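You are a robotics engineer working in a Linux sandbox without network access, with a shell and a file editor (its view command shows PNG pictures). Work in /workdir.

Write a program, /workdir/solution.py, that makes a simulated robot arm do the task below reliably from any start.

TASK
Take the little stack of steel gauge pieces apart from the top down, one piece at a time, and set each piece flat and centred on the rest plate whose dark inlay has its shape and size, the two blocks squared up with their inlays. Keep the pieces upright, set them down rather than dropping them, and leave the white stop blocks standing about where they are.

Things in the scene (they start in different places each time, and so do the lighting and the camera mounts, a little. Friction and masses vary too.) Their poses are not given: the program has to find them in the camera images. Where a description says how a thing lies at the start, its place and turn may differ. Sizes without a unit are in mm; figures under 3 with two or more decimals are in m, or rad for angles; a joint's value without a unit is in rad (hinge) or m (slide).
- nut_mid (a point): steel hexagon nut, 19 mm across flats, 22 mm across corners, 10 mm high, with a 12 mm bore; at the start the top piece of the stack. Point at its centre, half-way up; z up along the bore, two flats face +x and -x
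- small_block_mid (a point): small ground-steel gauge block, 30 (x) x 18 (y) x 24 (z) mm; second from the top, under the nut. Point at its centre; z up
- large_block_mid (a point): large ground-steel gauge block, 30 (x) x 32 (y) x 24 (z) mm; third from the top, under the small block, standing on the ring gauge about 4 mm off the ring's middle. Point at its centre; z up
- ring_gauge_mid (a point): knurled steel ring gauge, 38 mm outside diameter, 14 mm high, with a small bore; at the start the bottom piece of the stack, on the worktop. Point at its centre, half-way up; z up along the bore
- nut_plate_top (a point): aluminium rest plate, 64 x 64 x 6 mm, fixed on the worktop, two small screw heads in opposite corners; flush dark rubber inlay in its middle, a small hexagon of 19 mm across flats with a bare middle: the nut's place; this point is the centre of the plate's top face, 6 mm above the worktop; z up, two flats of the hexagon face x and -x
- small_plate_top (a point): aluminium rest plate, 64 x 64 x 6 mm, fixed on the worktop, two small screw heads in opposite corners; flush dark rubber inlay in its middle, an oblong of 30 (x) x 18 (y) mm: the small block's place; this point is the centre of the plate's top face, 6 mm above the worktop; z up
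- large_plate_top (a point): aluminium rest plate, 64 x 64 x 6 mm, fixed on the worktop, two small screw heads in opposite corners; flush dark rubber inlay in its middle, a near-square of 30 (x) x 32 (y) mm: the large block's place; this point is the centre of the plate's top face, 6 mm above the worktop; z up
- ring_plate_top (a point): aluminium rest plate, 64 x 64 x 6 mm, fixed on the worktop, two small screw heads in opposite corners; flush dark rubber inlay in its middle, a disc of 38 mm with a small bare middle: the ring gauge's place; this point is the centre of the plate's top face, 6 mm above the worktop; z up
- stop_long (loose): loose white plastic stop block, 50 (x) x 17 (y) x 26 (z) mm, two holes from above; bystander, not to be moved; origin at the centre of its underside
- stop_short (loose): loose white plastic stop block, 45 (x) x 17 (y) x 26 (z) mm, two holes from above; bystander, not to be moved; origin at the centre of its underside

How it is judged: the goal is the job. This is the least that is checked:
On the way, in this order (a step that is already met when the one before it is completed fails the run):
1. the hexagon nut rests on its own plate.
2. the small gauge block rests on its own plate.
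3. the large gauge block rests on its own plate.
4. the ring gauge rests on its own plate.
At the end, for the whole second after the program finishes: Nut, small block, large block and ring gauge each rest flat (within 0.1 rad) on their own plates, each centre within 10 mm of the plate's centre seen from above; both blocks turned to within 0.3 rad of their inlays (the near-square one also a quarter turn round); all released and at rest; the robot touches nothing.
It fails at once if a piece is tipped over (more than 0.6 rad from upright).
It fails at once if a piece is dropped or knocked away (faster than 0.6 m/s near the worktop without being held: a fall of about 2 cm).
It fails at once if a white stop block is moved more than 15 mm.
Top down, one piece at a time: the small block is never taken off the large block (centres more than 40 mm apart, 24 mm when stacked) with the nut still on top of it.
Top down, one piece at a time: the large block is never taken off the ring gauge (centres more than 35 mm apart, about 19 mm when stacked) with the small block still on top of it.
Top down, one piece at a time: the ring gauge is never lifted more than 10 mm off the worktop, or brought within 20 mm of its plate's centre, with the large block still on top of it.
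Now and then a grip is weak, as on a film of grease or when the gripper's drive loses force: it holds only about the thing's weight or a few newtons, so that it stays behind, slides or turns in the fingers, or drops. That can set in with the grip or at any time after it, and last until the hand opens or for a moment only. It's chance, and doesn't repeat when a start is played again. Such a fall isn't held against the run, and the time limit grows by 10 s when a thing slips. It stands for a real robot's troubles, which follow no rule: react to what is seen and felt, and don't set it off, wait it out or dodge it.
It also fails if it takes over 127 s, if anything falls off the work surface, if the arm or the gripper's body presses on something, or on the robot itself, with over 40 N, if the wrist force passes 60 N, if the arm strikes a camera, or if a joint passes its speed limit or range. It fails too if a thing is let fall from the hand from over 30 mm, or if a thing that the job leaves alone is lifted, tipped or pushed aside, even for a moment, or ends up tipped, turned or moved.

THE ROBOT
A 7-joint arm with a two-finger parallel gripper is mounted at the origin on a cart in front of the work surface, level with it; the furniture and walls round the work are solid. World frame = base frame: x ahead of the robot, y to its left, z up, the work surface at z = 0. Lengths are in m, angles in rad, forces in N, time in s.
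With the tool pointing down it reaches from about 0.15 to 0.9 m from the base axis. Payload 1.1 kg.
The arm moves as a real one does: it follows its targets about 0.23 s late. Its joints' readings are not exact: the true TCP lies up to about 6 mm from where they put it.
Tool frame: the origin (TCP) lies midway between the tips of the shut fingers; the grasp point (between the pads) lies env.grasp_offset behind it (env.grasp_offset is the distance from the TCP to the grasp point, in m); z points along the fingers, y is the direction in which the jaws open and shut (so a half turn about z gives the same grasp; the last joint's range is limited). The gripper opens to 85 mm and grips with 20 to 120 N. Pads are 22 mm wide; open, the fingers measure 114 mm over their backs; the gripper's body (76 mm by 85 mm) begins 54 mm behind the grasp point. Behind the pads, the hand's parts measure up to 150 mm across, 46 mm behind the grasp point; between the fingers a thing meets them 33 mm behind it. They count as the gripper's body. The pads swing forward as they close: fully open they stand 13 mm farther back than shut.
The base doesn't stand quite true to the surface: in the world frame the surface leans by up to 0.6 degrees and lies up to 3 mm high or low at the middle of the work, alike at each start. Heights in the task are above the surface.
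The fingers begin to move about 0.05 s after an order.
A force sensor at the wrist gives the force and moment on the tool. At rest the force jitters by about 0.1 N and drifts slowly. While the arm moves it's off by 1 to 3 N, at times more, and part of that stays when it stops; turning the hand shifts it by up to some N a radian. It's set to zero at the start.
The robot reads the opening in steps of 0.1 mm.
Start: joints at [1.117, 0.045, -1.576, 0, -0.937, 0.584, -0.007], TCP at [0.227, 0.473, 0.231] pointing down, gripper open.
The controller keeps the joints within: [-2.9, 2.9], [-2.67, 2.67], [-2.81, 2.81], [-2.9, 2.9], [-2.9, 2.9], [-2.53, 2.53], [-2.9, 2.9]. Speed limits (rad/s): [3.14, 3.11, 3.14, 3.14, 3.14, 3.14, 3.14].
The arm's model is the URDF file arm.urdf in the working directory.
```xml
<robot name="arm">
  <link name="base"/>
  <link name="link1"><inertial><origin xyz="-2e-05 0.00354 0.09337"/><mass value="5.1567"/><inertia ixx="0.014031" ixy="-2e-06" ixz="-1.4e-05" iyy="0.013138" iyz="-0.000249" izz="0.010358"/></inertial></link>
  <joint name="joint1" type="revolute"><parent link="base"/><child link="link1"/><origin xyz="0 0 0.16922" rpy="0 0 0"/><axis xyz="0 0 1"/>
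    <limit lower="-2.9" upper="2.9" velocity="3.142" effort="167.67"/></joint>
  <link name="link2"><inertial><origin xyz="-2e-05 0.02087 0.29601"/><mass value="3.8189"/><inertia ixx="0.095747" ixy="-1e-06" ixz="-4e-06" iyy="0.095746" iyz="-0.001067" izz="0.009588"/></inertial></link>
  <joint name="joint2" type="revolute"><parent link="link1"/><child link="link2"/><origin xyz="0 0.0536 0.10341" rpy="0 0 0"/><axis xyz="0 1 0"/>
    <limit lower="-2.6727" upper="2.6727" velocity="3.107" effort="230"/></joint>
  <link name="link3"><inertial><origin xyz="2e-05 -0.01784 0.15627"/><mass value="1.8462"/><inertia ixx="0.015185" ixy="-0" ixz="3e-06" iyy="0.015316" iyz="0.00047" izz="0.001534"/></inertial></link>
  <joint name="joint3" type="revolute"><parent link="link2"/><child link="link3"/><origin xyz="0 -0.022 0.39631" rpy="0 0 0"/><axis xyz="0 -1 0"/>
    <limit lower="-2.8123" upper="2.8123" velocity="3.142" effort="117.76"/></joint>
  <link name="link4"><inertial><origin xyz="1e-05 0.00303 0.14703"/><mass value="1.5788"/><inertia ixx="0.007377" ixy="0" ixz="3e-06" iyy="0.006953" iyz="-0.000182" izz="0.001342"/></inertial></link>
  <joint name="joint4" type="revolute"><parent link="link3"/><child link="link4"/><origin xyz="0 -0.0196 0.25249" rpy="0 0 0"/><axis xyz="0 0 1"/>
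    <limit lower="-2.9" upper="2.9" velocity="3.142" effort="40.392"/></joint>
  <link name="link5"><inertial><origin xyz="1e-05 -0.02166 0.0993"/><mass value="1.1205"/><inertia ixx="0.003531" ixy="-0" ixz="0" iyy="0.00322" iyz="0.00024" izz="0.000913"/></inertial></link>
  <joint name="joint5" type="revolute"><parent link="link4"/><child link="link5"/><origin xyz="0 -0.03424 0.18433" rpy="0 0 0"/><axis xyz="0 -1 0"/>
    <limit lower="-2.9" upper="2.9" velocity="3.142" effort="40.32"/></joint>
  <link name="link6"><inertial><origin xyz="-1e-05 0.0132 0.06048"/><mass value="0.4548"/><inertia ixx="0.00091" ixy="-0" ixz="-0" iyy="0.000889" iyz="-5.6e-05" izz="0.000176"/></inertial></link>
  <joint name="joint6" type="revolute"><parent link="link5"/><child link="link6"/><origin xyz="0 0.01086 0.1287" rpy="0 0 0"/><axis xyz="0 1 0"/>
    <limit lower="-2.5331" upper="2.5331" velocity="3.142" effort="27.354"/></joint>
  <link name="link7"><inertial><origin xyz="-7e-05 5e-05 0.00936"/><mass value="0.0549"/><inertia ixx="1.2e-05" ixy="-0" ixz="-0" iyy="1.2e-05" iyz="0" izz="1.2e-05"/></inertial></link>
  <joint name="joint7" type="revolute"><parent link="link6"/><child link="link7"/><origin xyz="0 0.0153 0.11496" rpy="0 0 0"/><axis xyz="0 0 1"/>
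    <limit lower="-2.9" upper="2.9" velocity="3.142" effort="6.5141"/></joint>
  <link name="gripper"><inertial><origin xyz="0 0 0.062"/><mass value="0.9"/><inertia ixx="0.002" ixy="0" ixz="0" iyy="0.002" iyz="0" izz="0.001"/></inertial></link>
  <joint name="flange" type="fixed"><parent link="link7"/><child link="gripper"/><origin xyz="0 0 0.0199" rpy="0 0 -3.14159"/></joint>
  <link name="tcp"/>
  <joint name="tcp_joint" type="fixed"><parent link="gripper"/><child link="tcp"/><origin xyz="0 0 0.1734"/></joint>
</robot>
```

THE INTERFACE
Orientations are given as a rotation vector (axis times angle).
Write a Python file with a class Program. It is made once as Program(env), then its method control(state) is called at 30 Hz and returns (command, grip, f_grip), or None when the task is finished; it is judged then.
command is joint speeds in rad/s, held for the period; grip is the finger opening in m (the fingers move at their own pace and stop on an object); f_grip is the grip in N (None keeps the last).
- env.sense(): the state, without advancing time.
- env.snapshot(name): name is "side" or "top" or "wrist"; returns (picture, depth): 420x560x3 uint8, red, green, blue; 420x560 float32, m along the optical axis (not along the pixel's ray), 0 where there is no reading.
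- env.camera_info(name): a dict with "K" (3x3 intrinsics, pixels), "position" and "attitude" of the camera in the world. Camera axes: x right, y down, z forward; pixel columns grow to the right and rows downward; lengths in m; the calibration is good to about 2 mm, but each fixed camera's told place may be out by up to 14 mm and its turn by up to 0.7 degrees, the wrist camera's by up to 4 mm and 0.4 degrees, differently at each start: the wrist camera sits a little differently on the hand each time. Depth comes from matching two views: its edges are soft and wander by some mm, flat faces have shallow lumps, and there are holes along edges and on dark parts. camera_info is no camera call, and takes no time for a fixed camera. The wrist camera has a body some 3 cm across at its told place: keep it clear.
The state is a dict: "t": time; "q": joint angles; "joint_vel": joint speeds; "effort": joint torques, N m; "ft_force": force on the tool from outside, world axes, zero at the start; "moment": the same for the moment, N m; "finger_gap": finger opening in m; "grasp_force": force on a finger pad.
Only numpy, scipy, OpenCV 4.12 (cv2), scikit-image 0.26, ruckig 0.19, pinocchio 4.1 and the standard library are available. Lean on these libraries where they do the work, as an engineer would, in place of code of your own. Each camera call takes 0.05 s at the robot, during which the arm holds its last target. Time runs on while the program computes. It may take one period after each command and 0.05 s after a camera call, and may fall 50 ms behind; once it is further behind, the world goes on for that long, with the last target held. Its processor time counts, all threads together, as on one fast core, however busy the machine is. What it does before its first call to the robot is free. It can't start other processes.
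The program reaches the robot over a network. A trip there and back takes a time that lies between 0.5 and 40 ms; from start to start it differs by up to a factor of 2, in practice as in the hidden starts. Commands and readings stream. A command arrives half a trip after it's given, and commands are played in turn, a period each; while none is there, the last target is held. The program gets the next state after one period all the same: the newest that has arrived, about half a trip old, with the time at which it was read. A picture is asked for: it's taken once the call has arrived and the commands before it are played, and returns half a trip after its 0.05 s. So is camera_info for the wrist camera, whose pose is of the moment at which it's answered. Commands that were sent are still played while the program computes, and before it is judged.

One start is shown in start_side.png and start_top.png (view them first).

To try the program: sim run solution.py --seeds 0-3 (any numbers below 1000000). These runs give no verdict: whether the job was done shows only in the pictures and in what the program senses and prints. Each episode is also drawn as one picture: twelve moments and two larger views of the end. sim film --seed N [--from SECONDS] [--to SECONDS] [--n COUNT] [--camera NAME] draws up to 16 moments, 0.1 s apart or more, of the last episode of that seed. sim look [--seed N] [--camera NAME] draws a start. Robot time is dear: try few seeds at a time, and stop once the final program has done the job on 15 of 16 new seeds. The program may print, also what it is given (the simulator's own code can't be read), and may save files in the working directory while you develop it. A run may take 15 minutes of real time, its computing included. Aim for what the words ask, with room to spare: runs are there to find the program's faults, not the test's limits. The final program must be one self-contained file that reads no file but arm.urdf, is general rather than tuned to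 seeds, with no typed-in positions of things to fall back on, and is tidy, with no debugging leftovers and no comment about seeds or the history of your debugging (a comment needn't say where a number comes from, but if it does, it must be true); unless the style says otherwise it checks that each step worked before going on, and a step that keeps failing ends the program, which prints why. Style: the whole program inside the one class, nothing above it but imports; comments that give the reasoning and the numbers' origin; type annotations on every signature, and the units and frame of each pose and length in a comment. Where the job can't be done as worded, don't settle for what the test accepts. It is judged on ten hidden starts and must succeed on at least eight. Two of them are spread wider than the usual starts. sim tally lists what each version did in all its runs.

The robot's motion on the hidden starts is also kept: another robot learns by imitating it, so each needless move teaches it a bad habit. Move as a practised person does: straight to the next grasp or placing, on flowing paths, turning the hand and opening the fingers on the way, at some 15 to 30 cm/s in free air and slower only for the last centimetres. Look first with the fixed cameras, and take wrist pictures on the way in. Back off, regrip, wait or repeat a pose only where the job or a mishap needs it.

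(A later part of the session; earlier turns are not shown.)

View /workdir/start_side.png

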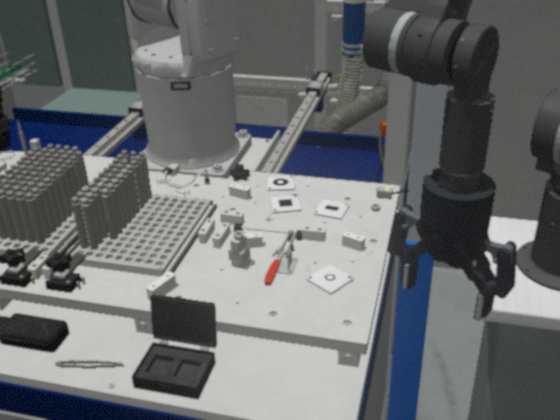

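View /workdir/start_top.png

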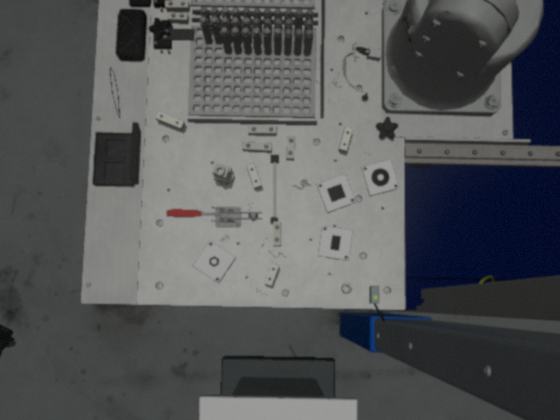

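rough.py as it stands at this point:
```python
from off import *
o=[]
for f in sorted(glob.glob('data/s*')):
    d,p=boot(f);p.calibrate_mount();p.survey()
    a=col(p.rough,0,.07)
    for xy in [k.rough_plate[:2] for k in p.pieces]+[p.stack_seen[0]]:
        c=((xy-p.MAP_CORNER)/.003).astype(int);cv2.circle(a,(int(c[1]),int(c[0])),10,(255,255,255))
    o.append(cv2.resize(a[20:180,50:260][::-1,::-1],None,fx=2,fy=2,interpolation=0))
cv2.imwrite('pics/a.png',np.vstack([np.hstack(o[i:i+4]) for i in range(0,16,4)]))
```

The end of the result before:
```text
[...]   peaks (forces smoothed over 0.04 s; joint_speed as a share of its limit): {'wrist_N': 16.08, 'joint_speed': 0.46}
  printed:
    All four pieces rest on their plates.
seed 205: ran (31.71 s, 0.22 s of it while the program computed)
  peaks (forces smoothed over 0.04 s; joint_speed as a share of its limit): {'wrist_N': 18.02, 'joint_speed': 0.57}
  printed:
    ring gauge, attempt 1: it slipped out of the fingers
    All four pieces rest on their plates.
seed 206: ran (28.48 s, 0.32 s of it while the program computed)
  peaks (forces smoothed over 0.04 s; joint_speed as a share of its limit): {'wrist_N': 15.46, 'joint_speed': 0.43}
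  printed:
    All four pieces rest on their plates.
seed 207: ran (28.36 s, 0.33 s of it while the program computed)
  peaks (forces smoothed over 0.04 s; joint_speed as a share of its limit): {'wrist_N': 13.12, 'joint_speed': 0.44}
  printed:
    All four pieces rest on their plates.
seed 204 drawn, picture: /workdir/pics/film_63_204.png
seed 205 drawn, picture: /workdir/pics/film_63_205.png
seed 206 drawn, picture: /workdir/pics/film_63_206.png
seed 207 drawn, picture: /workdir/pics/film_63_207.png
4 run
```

```bash
cd /workdir && cat > ends.py <<'E'
import sys,glob,cv2,numpy as np,os
rows=[]
for s in sys.argv[1:]:
    f=max(glob.glob(f'pics/film_*_{s}.png'),key=os.path.getmtime);im=cv2.imread(f)
    z=lambda x:cv2.resize(x,(560,420),interpolation=cv2.INTER_CUBIC)
    a=z(im[80:185,80:220]);b=z(im[530:635,980:1120]);c=z(im[780:1030,700:1033])
    cv2.putText(a,s,(5,25),0,.9,(0,255,255),2);rows.append(np.hstack([a,b,c]))
cv2.imwrite('pics/a.png',np.vstack(rows))
E
python ends.py 204 205 206 207
```

View /workdir/pics/a.png

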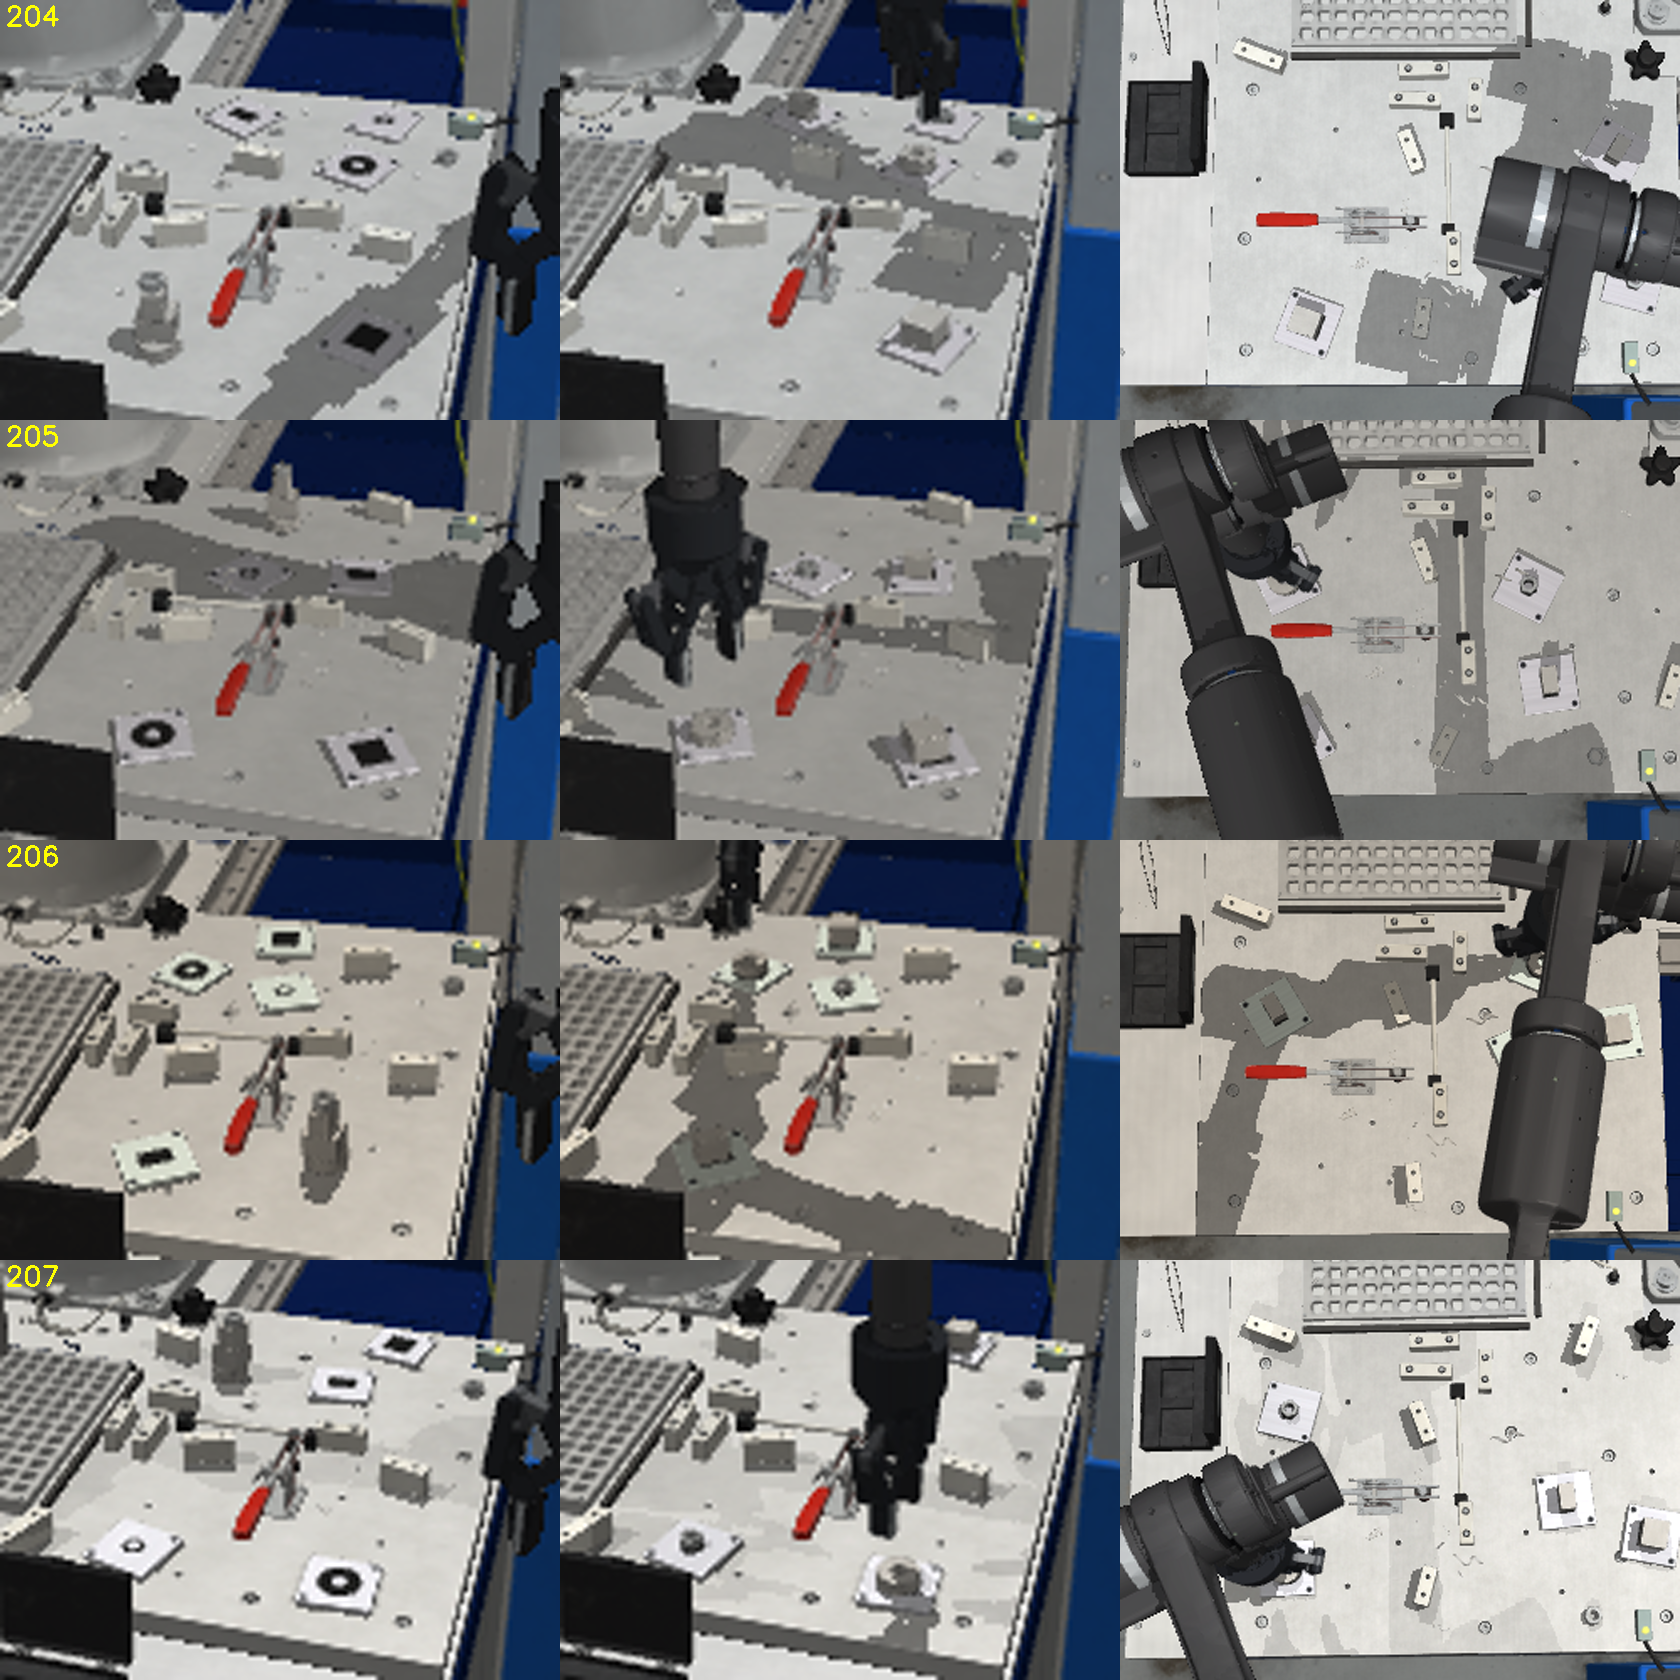

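```bash
cd /workdir && sim run solution.py --seeds 208-211 | grep -v drawn; python ends.py 208 209 210 211
```

View /workdir/pics/a.png

```text
seed 208: ran (26.04 s, 0.27 s of it while the program computed)
  peaks (forces smoothed over 0.04 s; joint_speed as a share of its limit): {'wrist_N': 14.42, 'joint_speed': 0.57}
  printed:
    All four pieces rest on their plates.
seed 209: ran (31.49 s, 0.26 s of it while the program computed)
  peaks (forces smoothed over 0.04 s; joint_speed as a share of its limit): {'wrist_N': 15.08, 'joint_speed': 0.27}
  printed:
    nut, attempt 1: it slipped out of the fingers
    All four pieces rest on their plates.
seed 210: ran (30.82 s, 0.38 s of it while the program computed)
  peaks (forces smoothed over 0.04 s; joint_speed as a share of its limit): {'wrist_N': 16.64, 'joint_speed': 0.3}
  printed:
    small block, attempt 1: it slipped out of the fingers
    All four pieces rest on their plates.
seed 211: ran (29.31 s, 0.31 s of it while the program computed)
  peaks (forces smoothed over 0.04 s; joint_speed as a share of its limit): {'wrist_N': 14.75, 'joint_speed': 0.37}
  printed:
    All four pieces rest on their plates.
4 run
```

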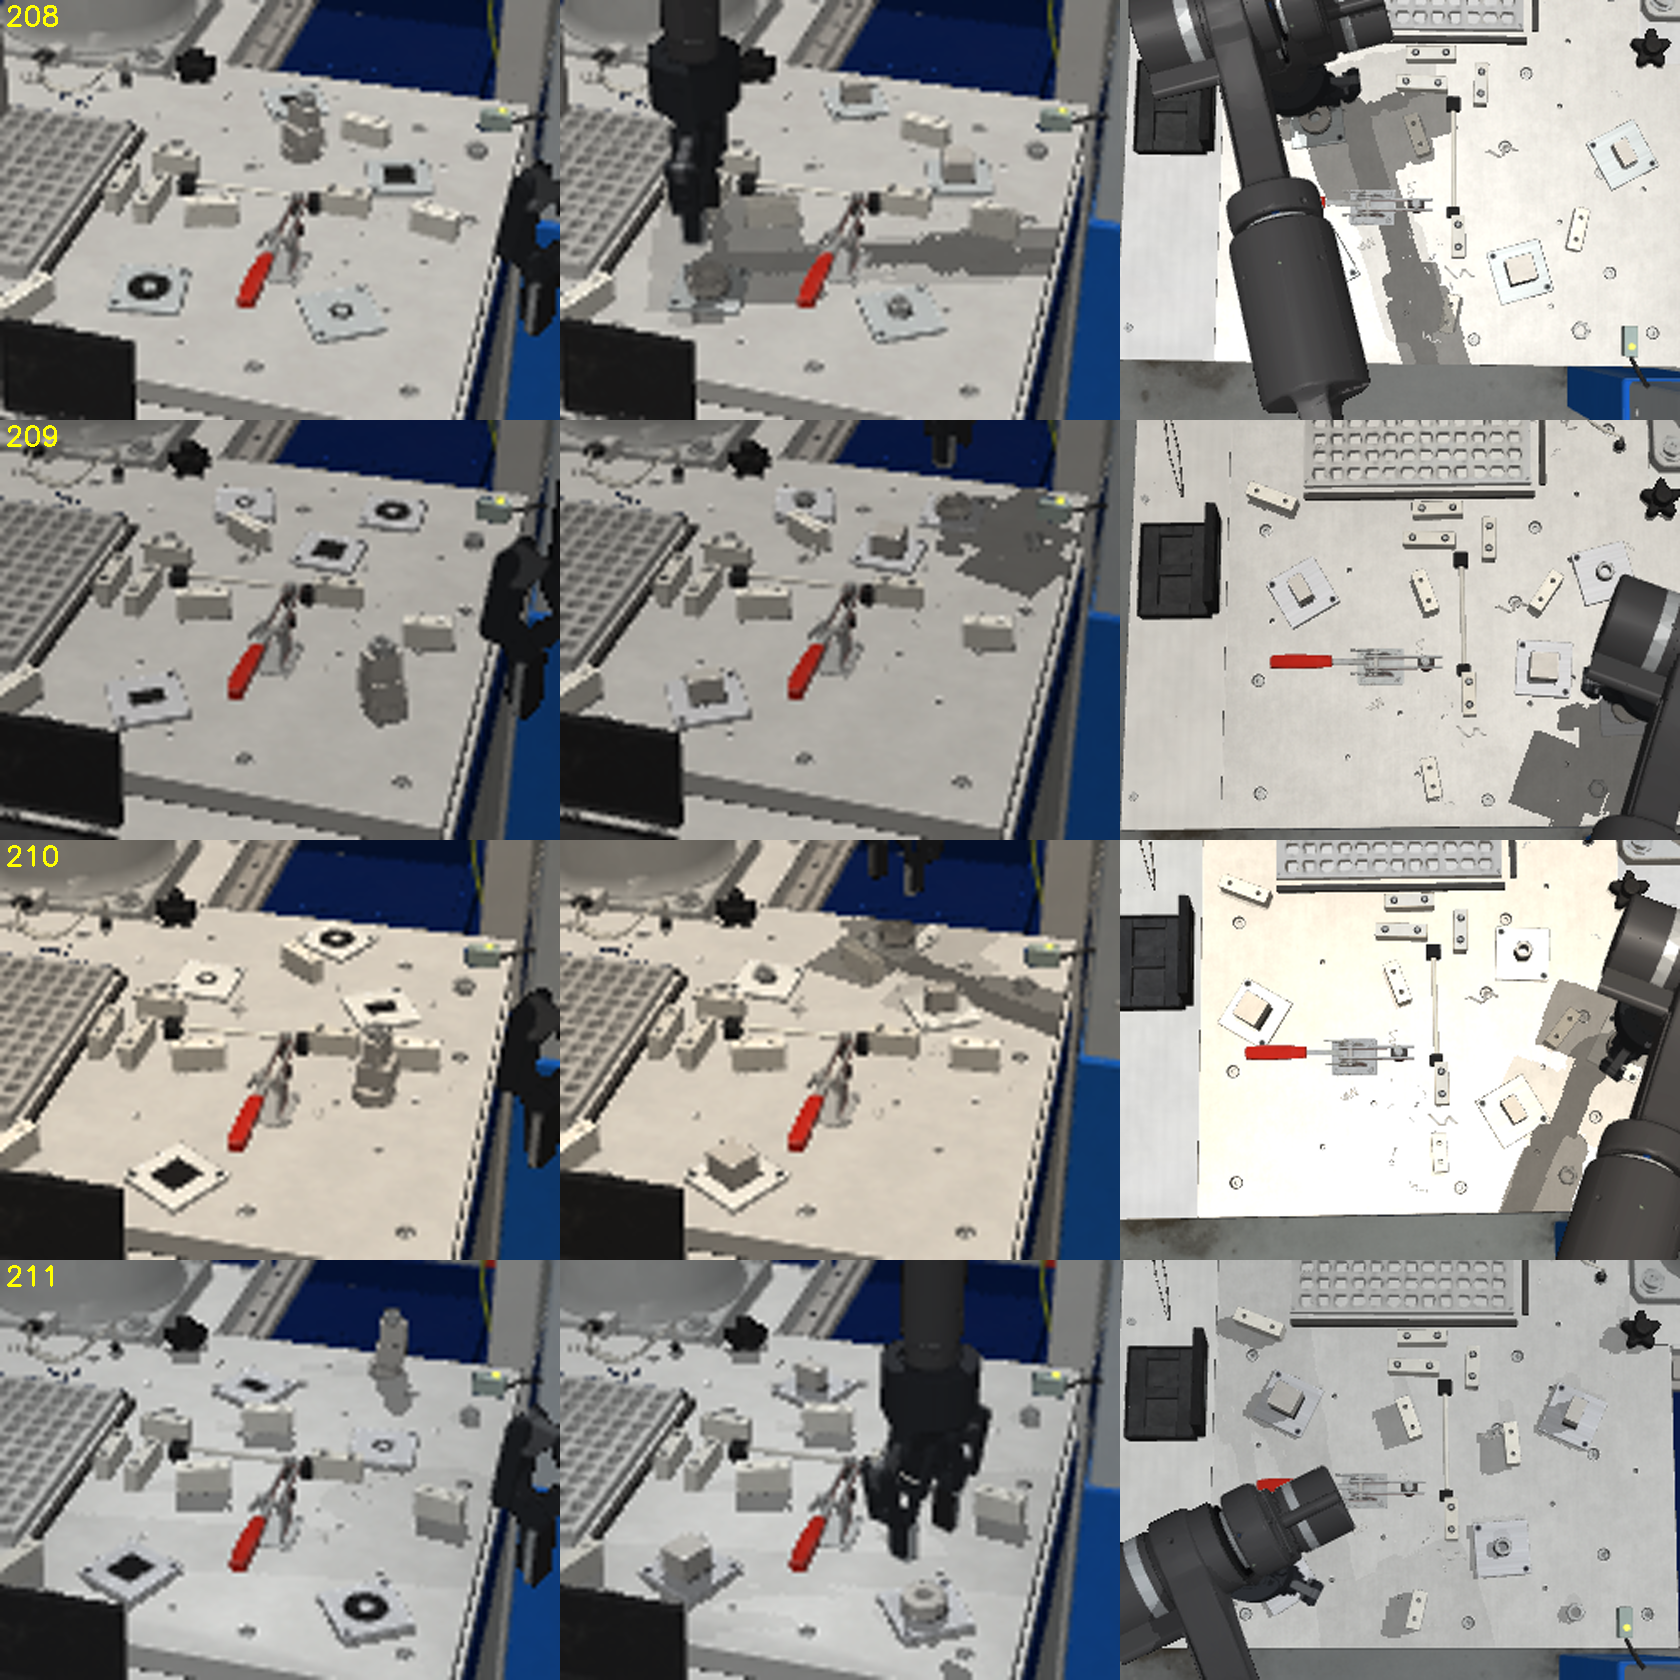

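```bash
cd /workdir && sim run solution.py --seeds 212-215 | grep -v drawn; python ends.py 212 213 214 215
```

View /workdir/pics/a.png

```text
seed 212: ran (27.27 s, 0.24 s of it while the program computed)
  peaks (forces smoothed over 0.04 s; joint_speed as a share of its limit): {'wrist_N': 13.9, 'joint_speed': 0.46}
  printed:
    All four pieces rest on their plates.
seed 213: ran (33.82 s, 0.26 s of it while the program computed)
  peaks (forces smoothed over 0.04 s; joint_speed as a share of its limit): {'wrist_N': 15.78, 'joint_speed': 0.23}
  printed:
    large block, attempt 1: it slipped out of the fingers
    ring gauge, attempt 1: it slipped out of the fingers
    All four pieces rest on their plates.
seed 214: ran (27.13 s, 0.63 s of it while the program computed)
  peaks (forces smoothed over 0.04 s; joint_speed as a share of its limit): {'wrist_N': 17.3, 'joint_speed': 0.4}
  printed:
    All four pieces rest on their plates.
seed 215: ran (30.71 s, 0.22 s of it while the program computed)
  peaks (forces smoothed over 0.04 s; joint_speed as a share of its limit): {'wrist_N': 18.01, 'joint_speed': 0.41}
  printed:
    ring gauge, attempt 1: it slipped out of the fingers
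    All four pieces rest on their plates.
4 run
```

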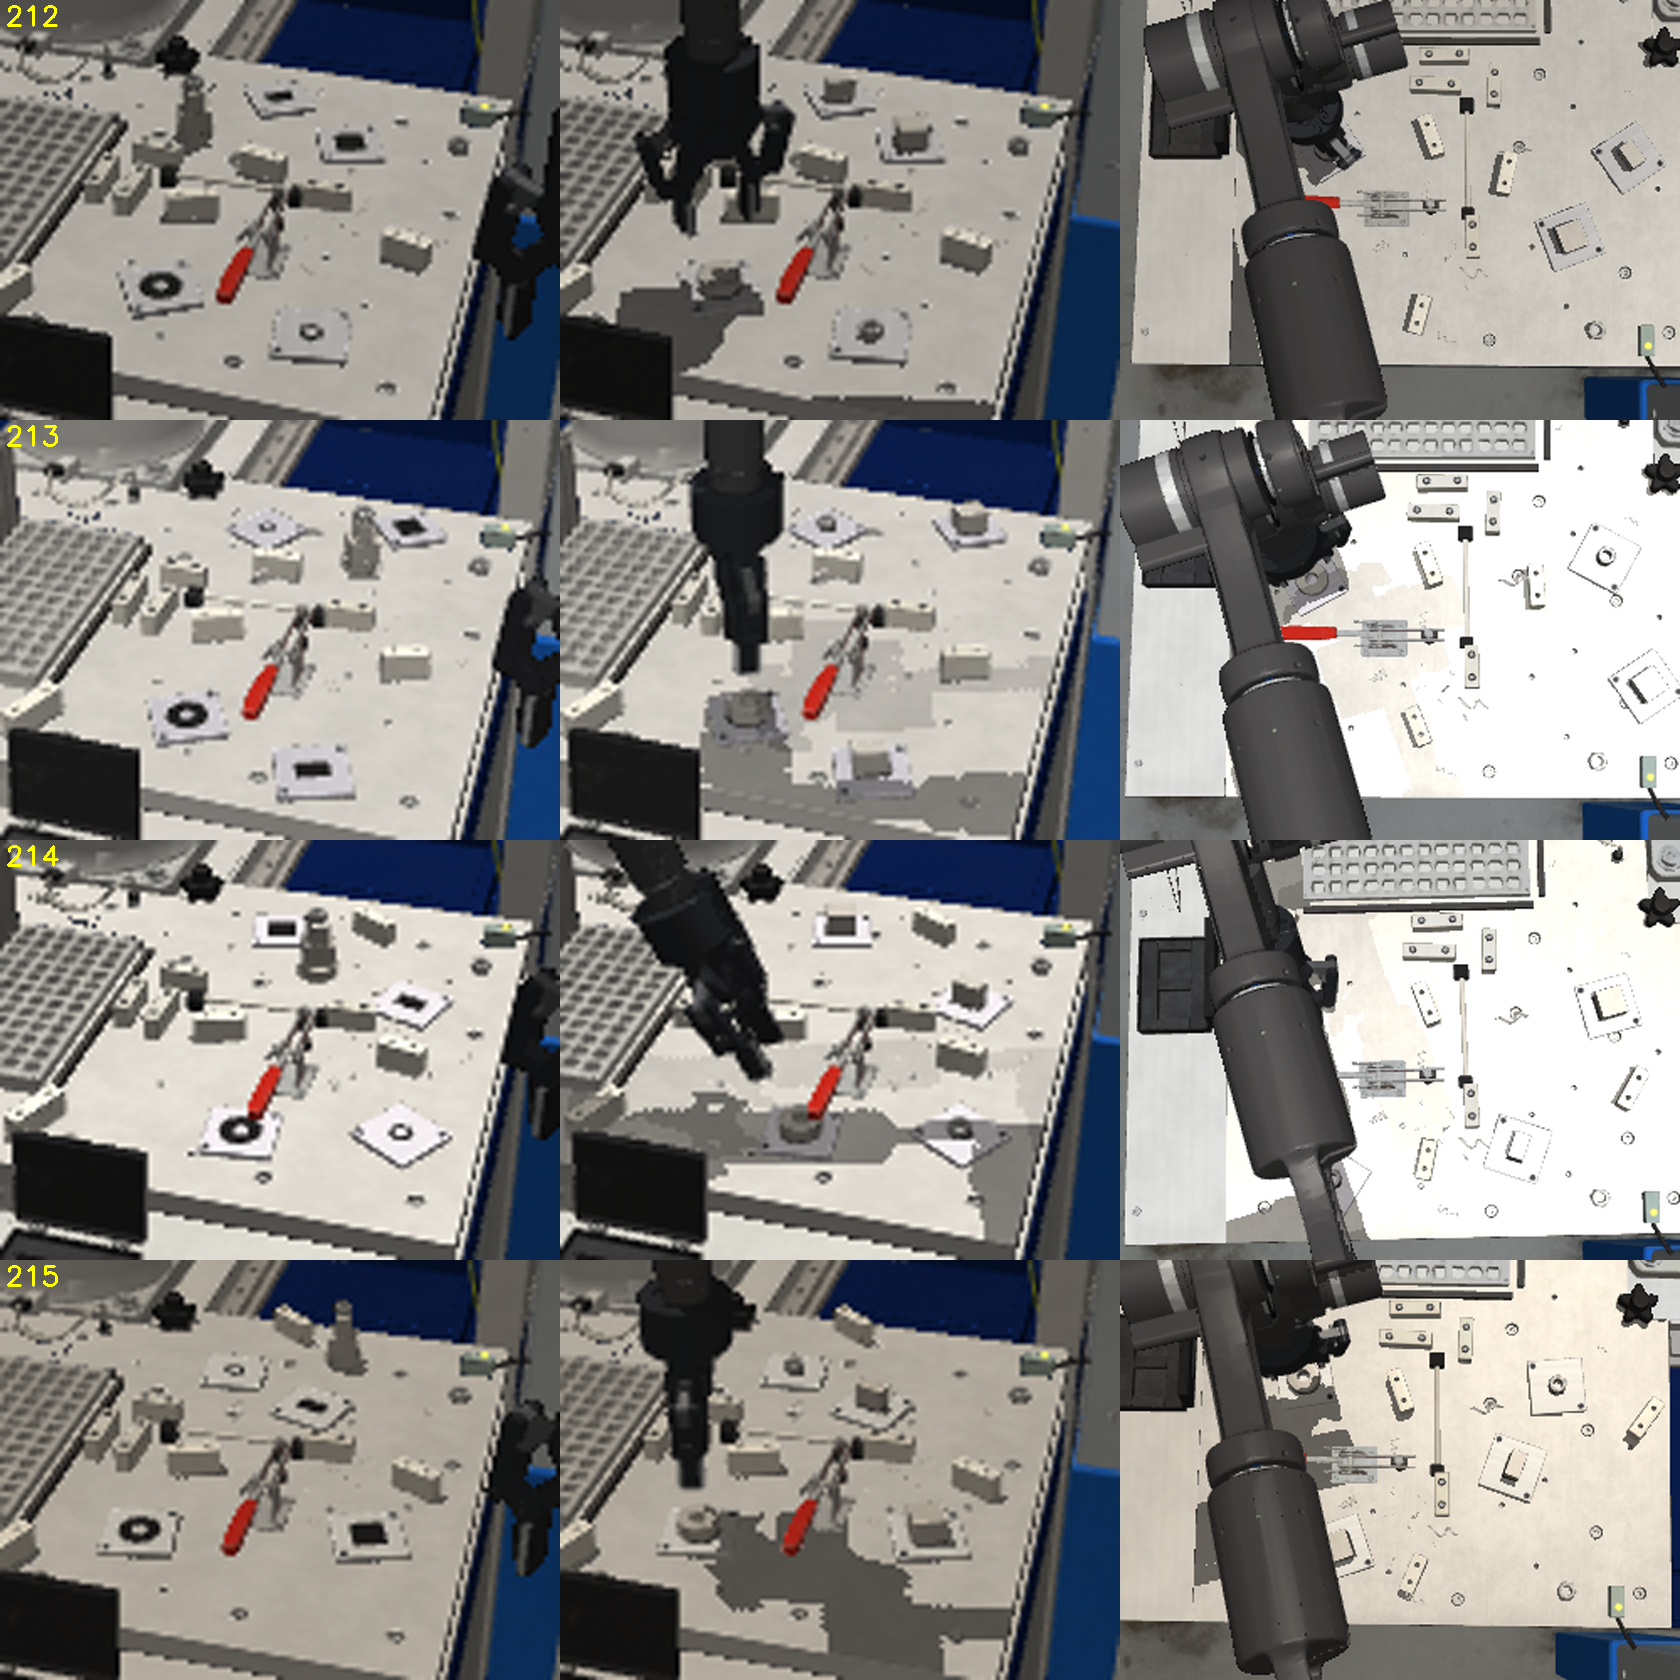

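```bash
cd /workdir && sim run solution.py --seeds 216-219 | grep -v drawn; python ends.py 216 217 218 219
```

View /workdir/pics/a.png

```text
seed 216: ran (33.85 s, 0.38 s of it while the program computed)
  peaks (forces smoothed over 0.04 s; joint_speed as a share of its limit): {'wrist_N': 17.24, 'joint_speed': 0.52}
  printed:
    ring gauge, attempt 1: it slipped out of the fingers
    All four pieces rest on their plates.
seed 217: ran (28.22 s, 0.25 s of it while the program computed)
  peaks (forces smoothed over 0.04 s; joint_speed as a share of its limit): {'wrist_N': 18.5, 'joint_speed': 0.43}
  printed:
    All four pieces rest on their plates.
seed 218: ran (30.6 s, 0.57 s of it while the program computed)
  peaks (forces smoothed over 0.04 s; joint_speed as a share of its limit): {'wrist_N': 15.23, 'joint_speed': 0.63}
  printed:
    small block, attempt 1: it is not where it was expected
    All four pieces rest on their plates.
seed 219: ran (32.32 s, 0.25 s of it while the program computed)
  peaks (forces smoothed over 0.04 s; joint_speed as a share of its limit): {'wrist_N': 14.12, 'joint_speed': 0.36}
  printed:
    large block, attempt 1: it slipped out of the fingers
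    All four pieces rest on their plates.
4 run
```

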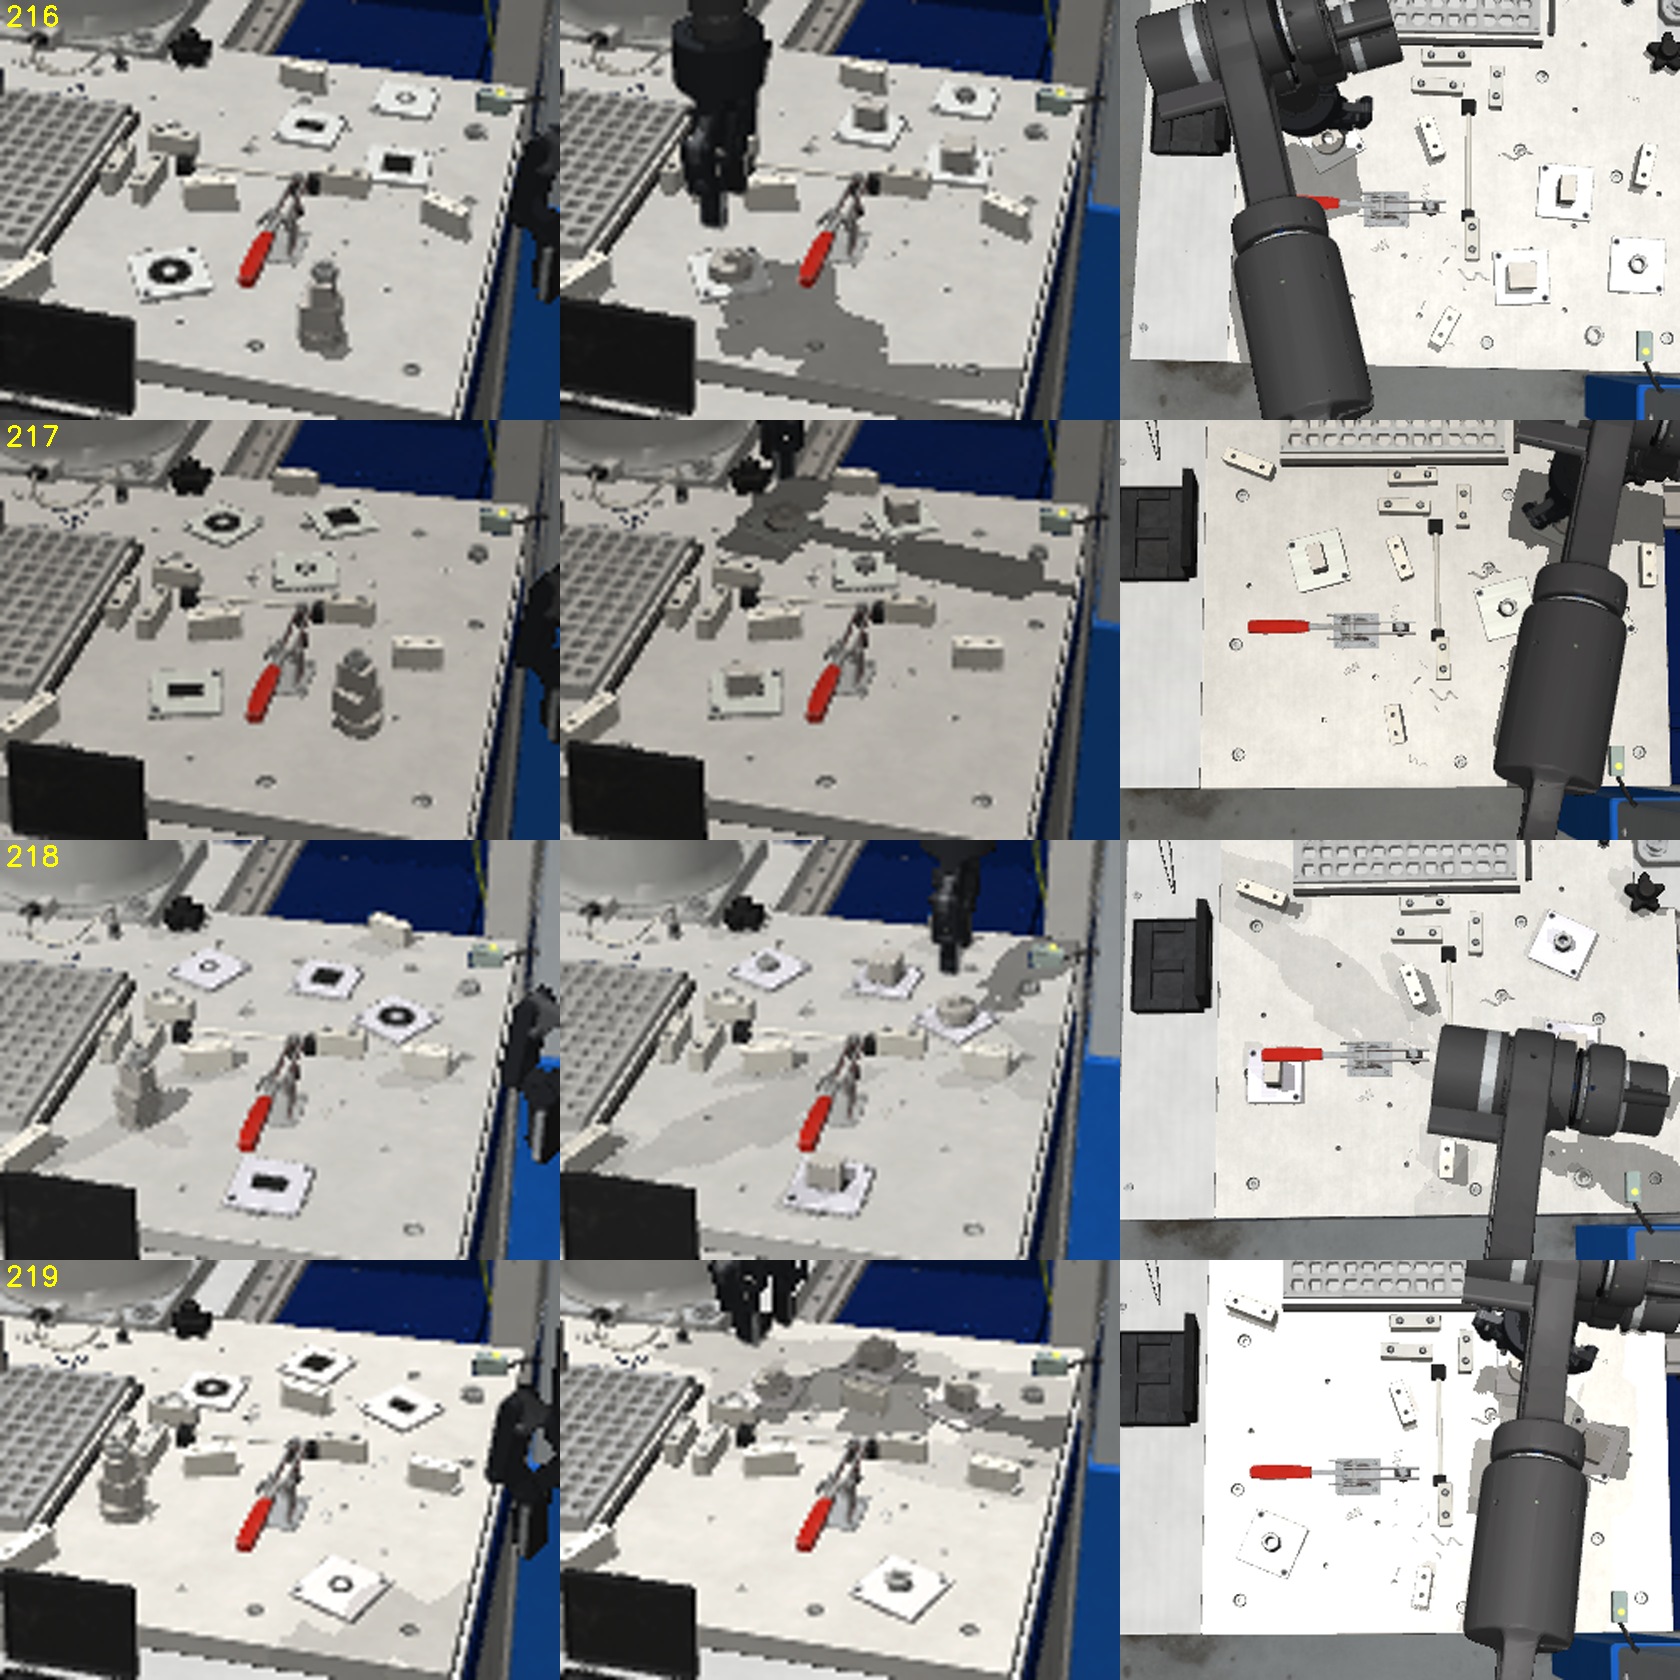

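```bash
cd /workdir && sim film --seed 218 --from 8 --to 13.5 --n 16 --camera wrist; sim tally | tail -8; cp $(ls -t pics/part_*218.png | head -1) pics/a.png
```

View /workdir/pics/a.png

```text
picture: /workdir/pics/part_5_218.png
version 10, devrun.py: 2 runs, on seeds 4,13; peak wrist force 18 N, highest fall 0 mm, largest shift of a thing to be left alone 0 mm
version 11, devrun.py: 2 runs, on seeds 2-3; peak wrist force 17 N, highest fall 0 mm, largest shift of a thing to be left alone 0 mm
version 12, devrun.py: 6 runs, on seeds 5-10; peak wrist force 17 N, highest fall 0 mm, largest shift of a thing to be left alone 0 mm
version 13, devrun.py: 4 runs, on seeds 101,106,125,145; peak wrist force 17 N, highest fall 0 mm, largest shift of a thing to be left alone 0 mm
version 14, devrun.py: 2 runs, on seeds 108,116; peak wrist force 18 N, highest fall 12 mm, largest shift of a thing to be left alone 0 mm
version 15, solution.py: 4 runs, on seeds 200-203; peak wrist force 16 N, highest fall 0 mm, largest shift of a thing to be left alone 0 mm
version 16, devrun.py: 1 runs, on seeds 200; peak wrist force 15 N, highest fall 0 mm, largest shift of a thing to be left alone 0 mm
version 17, solution.py as it stands: 16 runs, on seeds 204-219; peak wrist force 18 N, highest fall 0 mm, largest shift of a thing to be left alone 0 mm
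```

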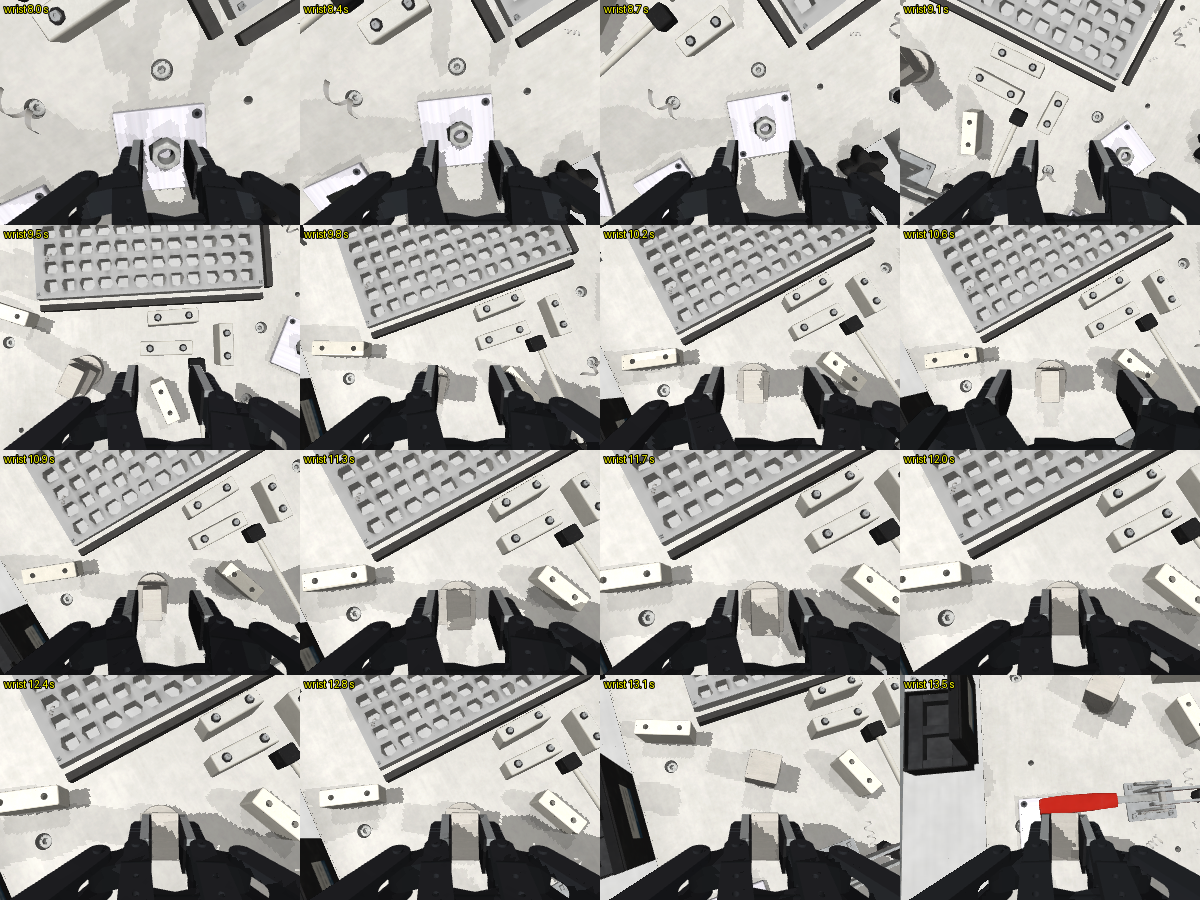

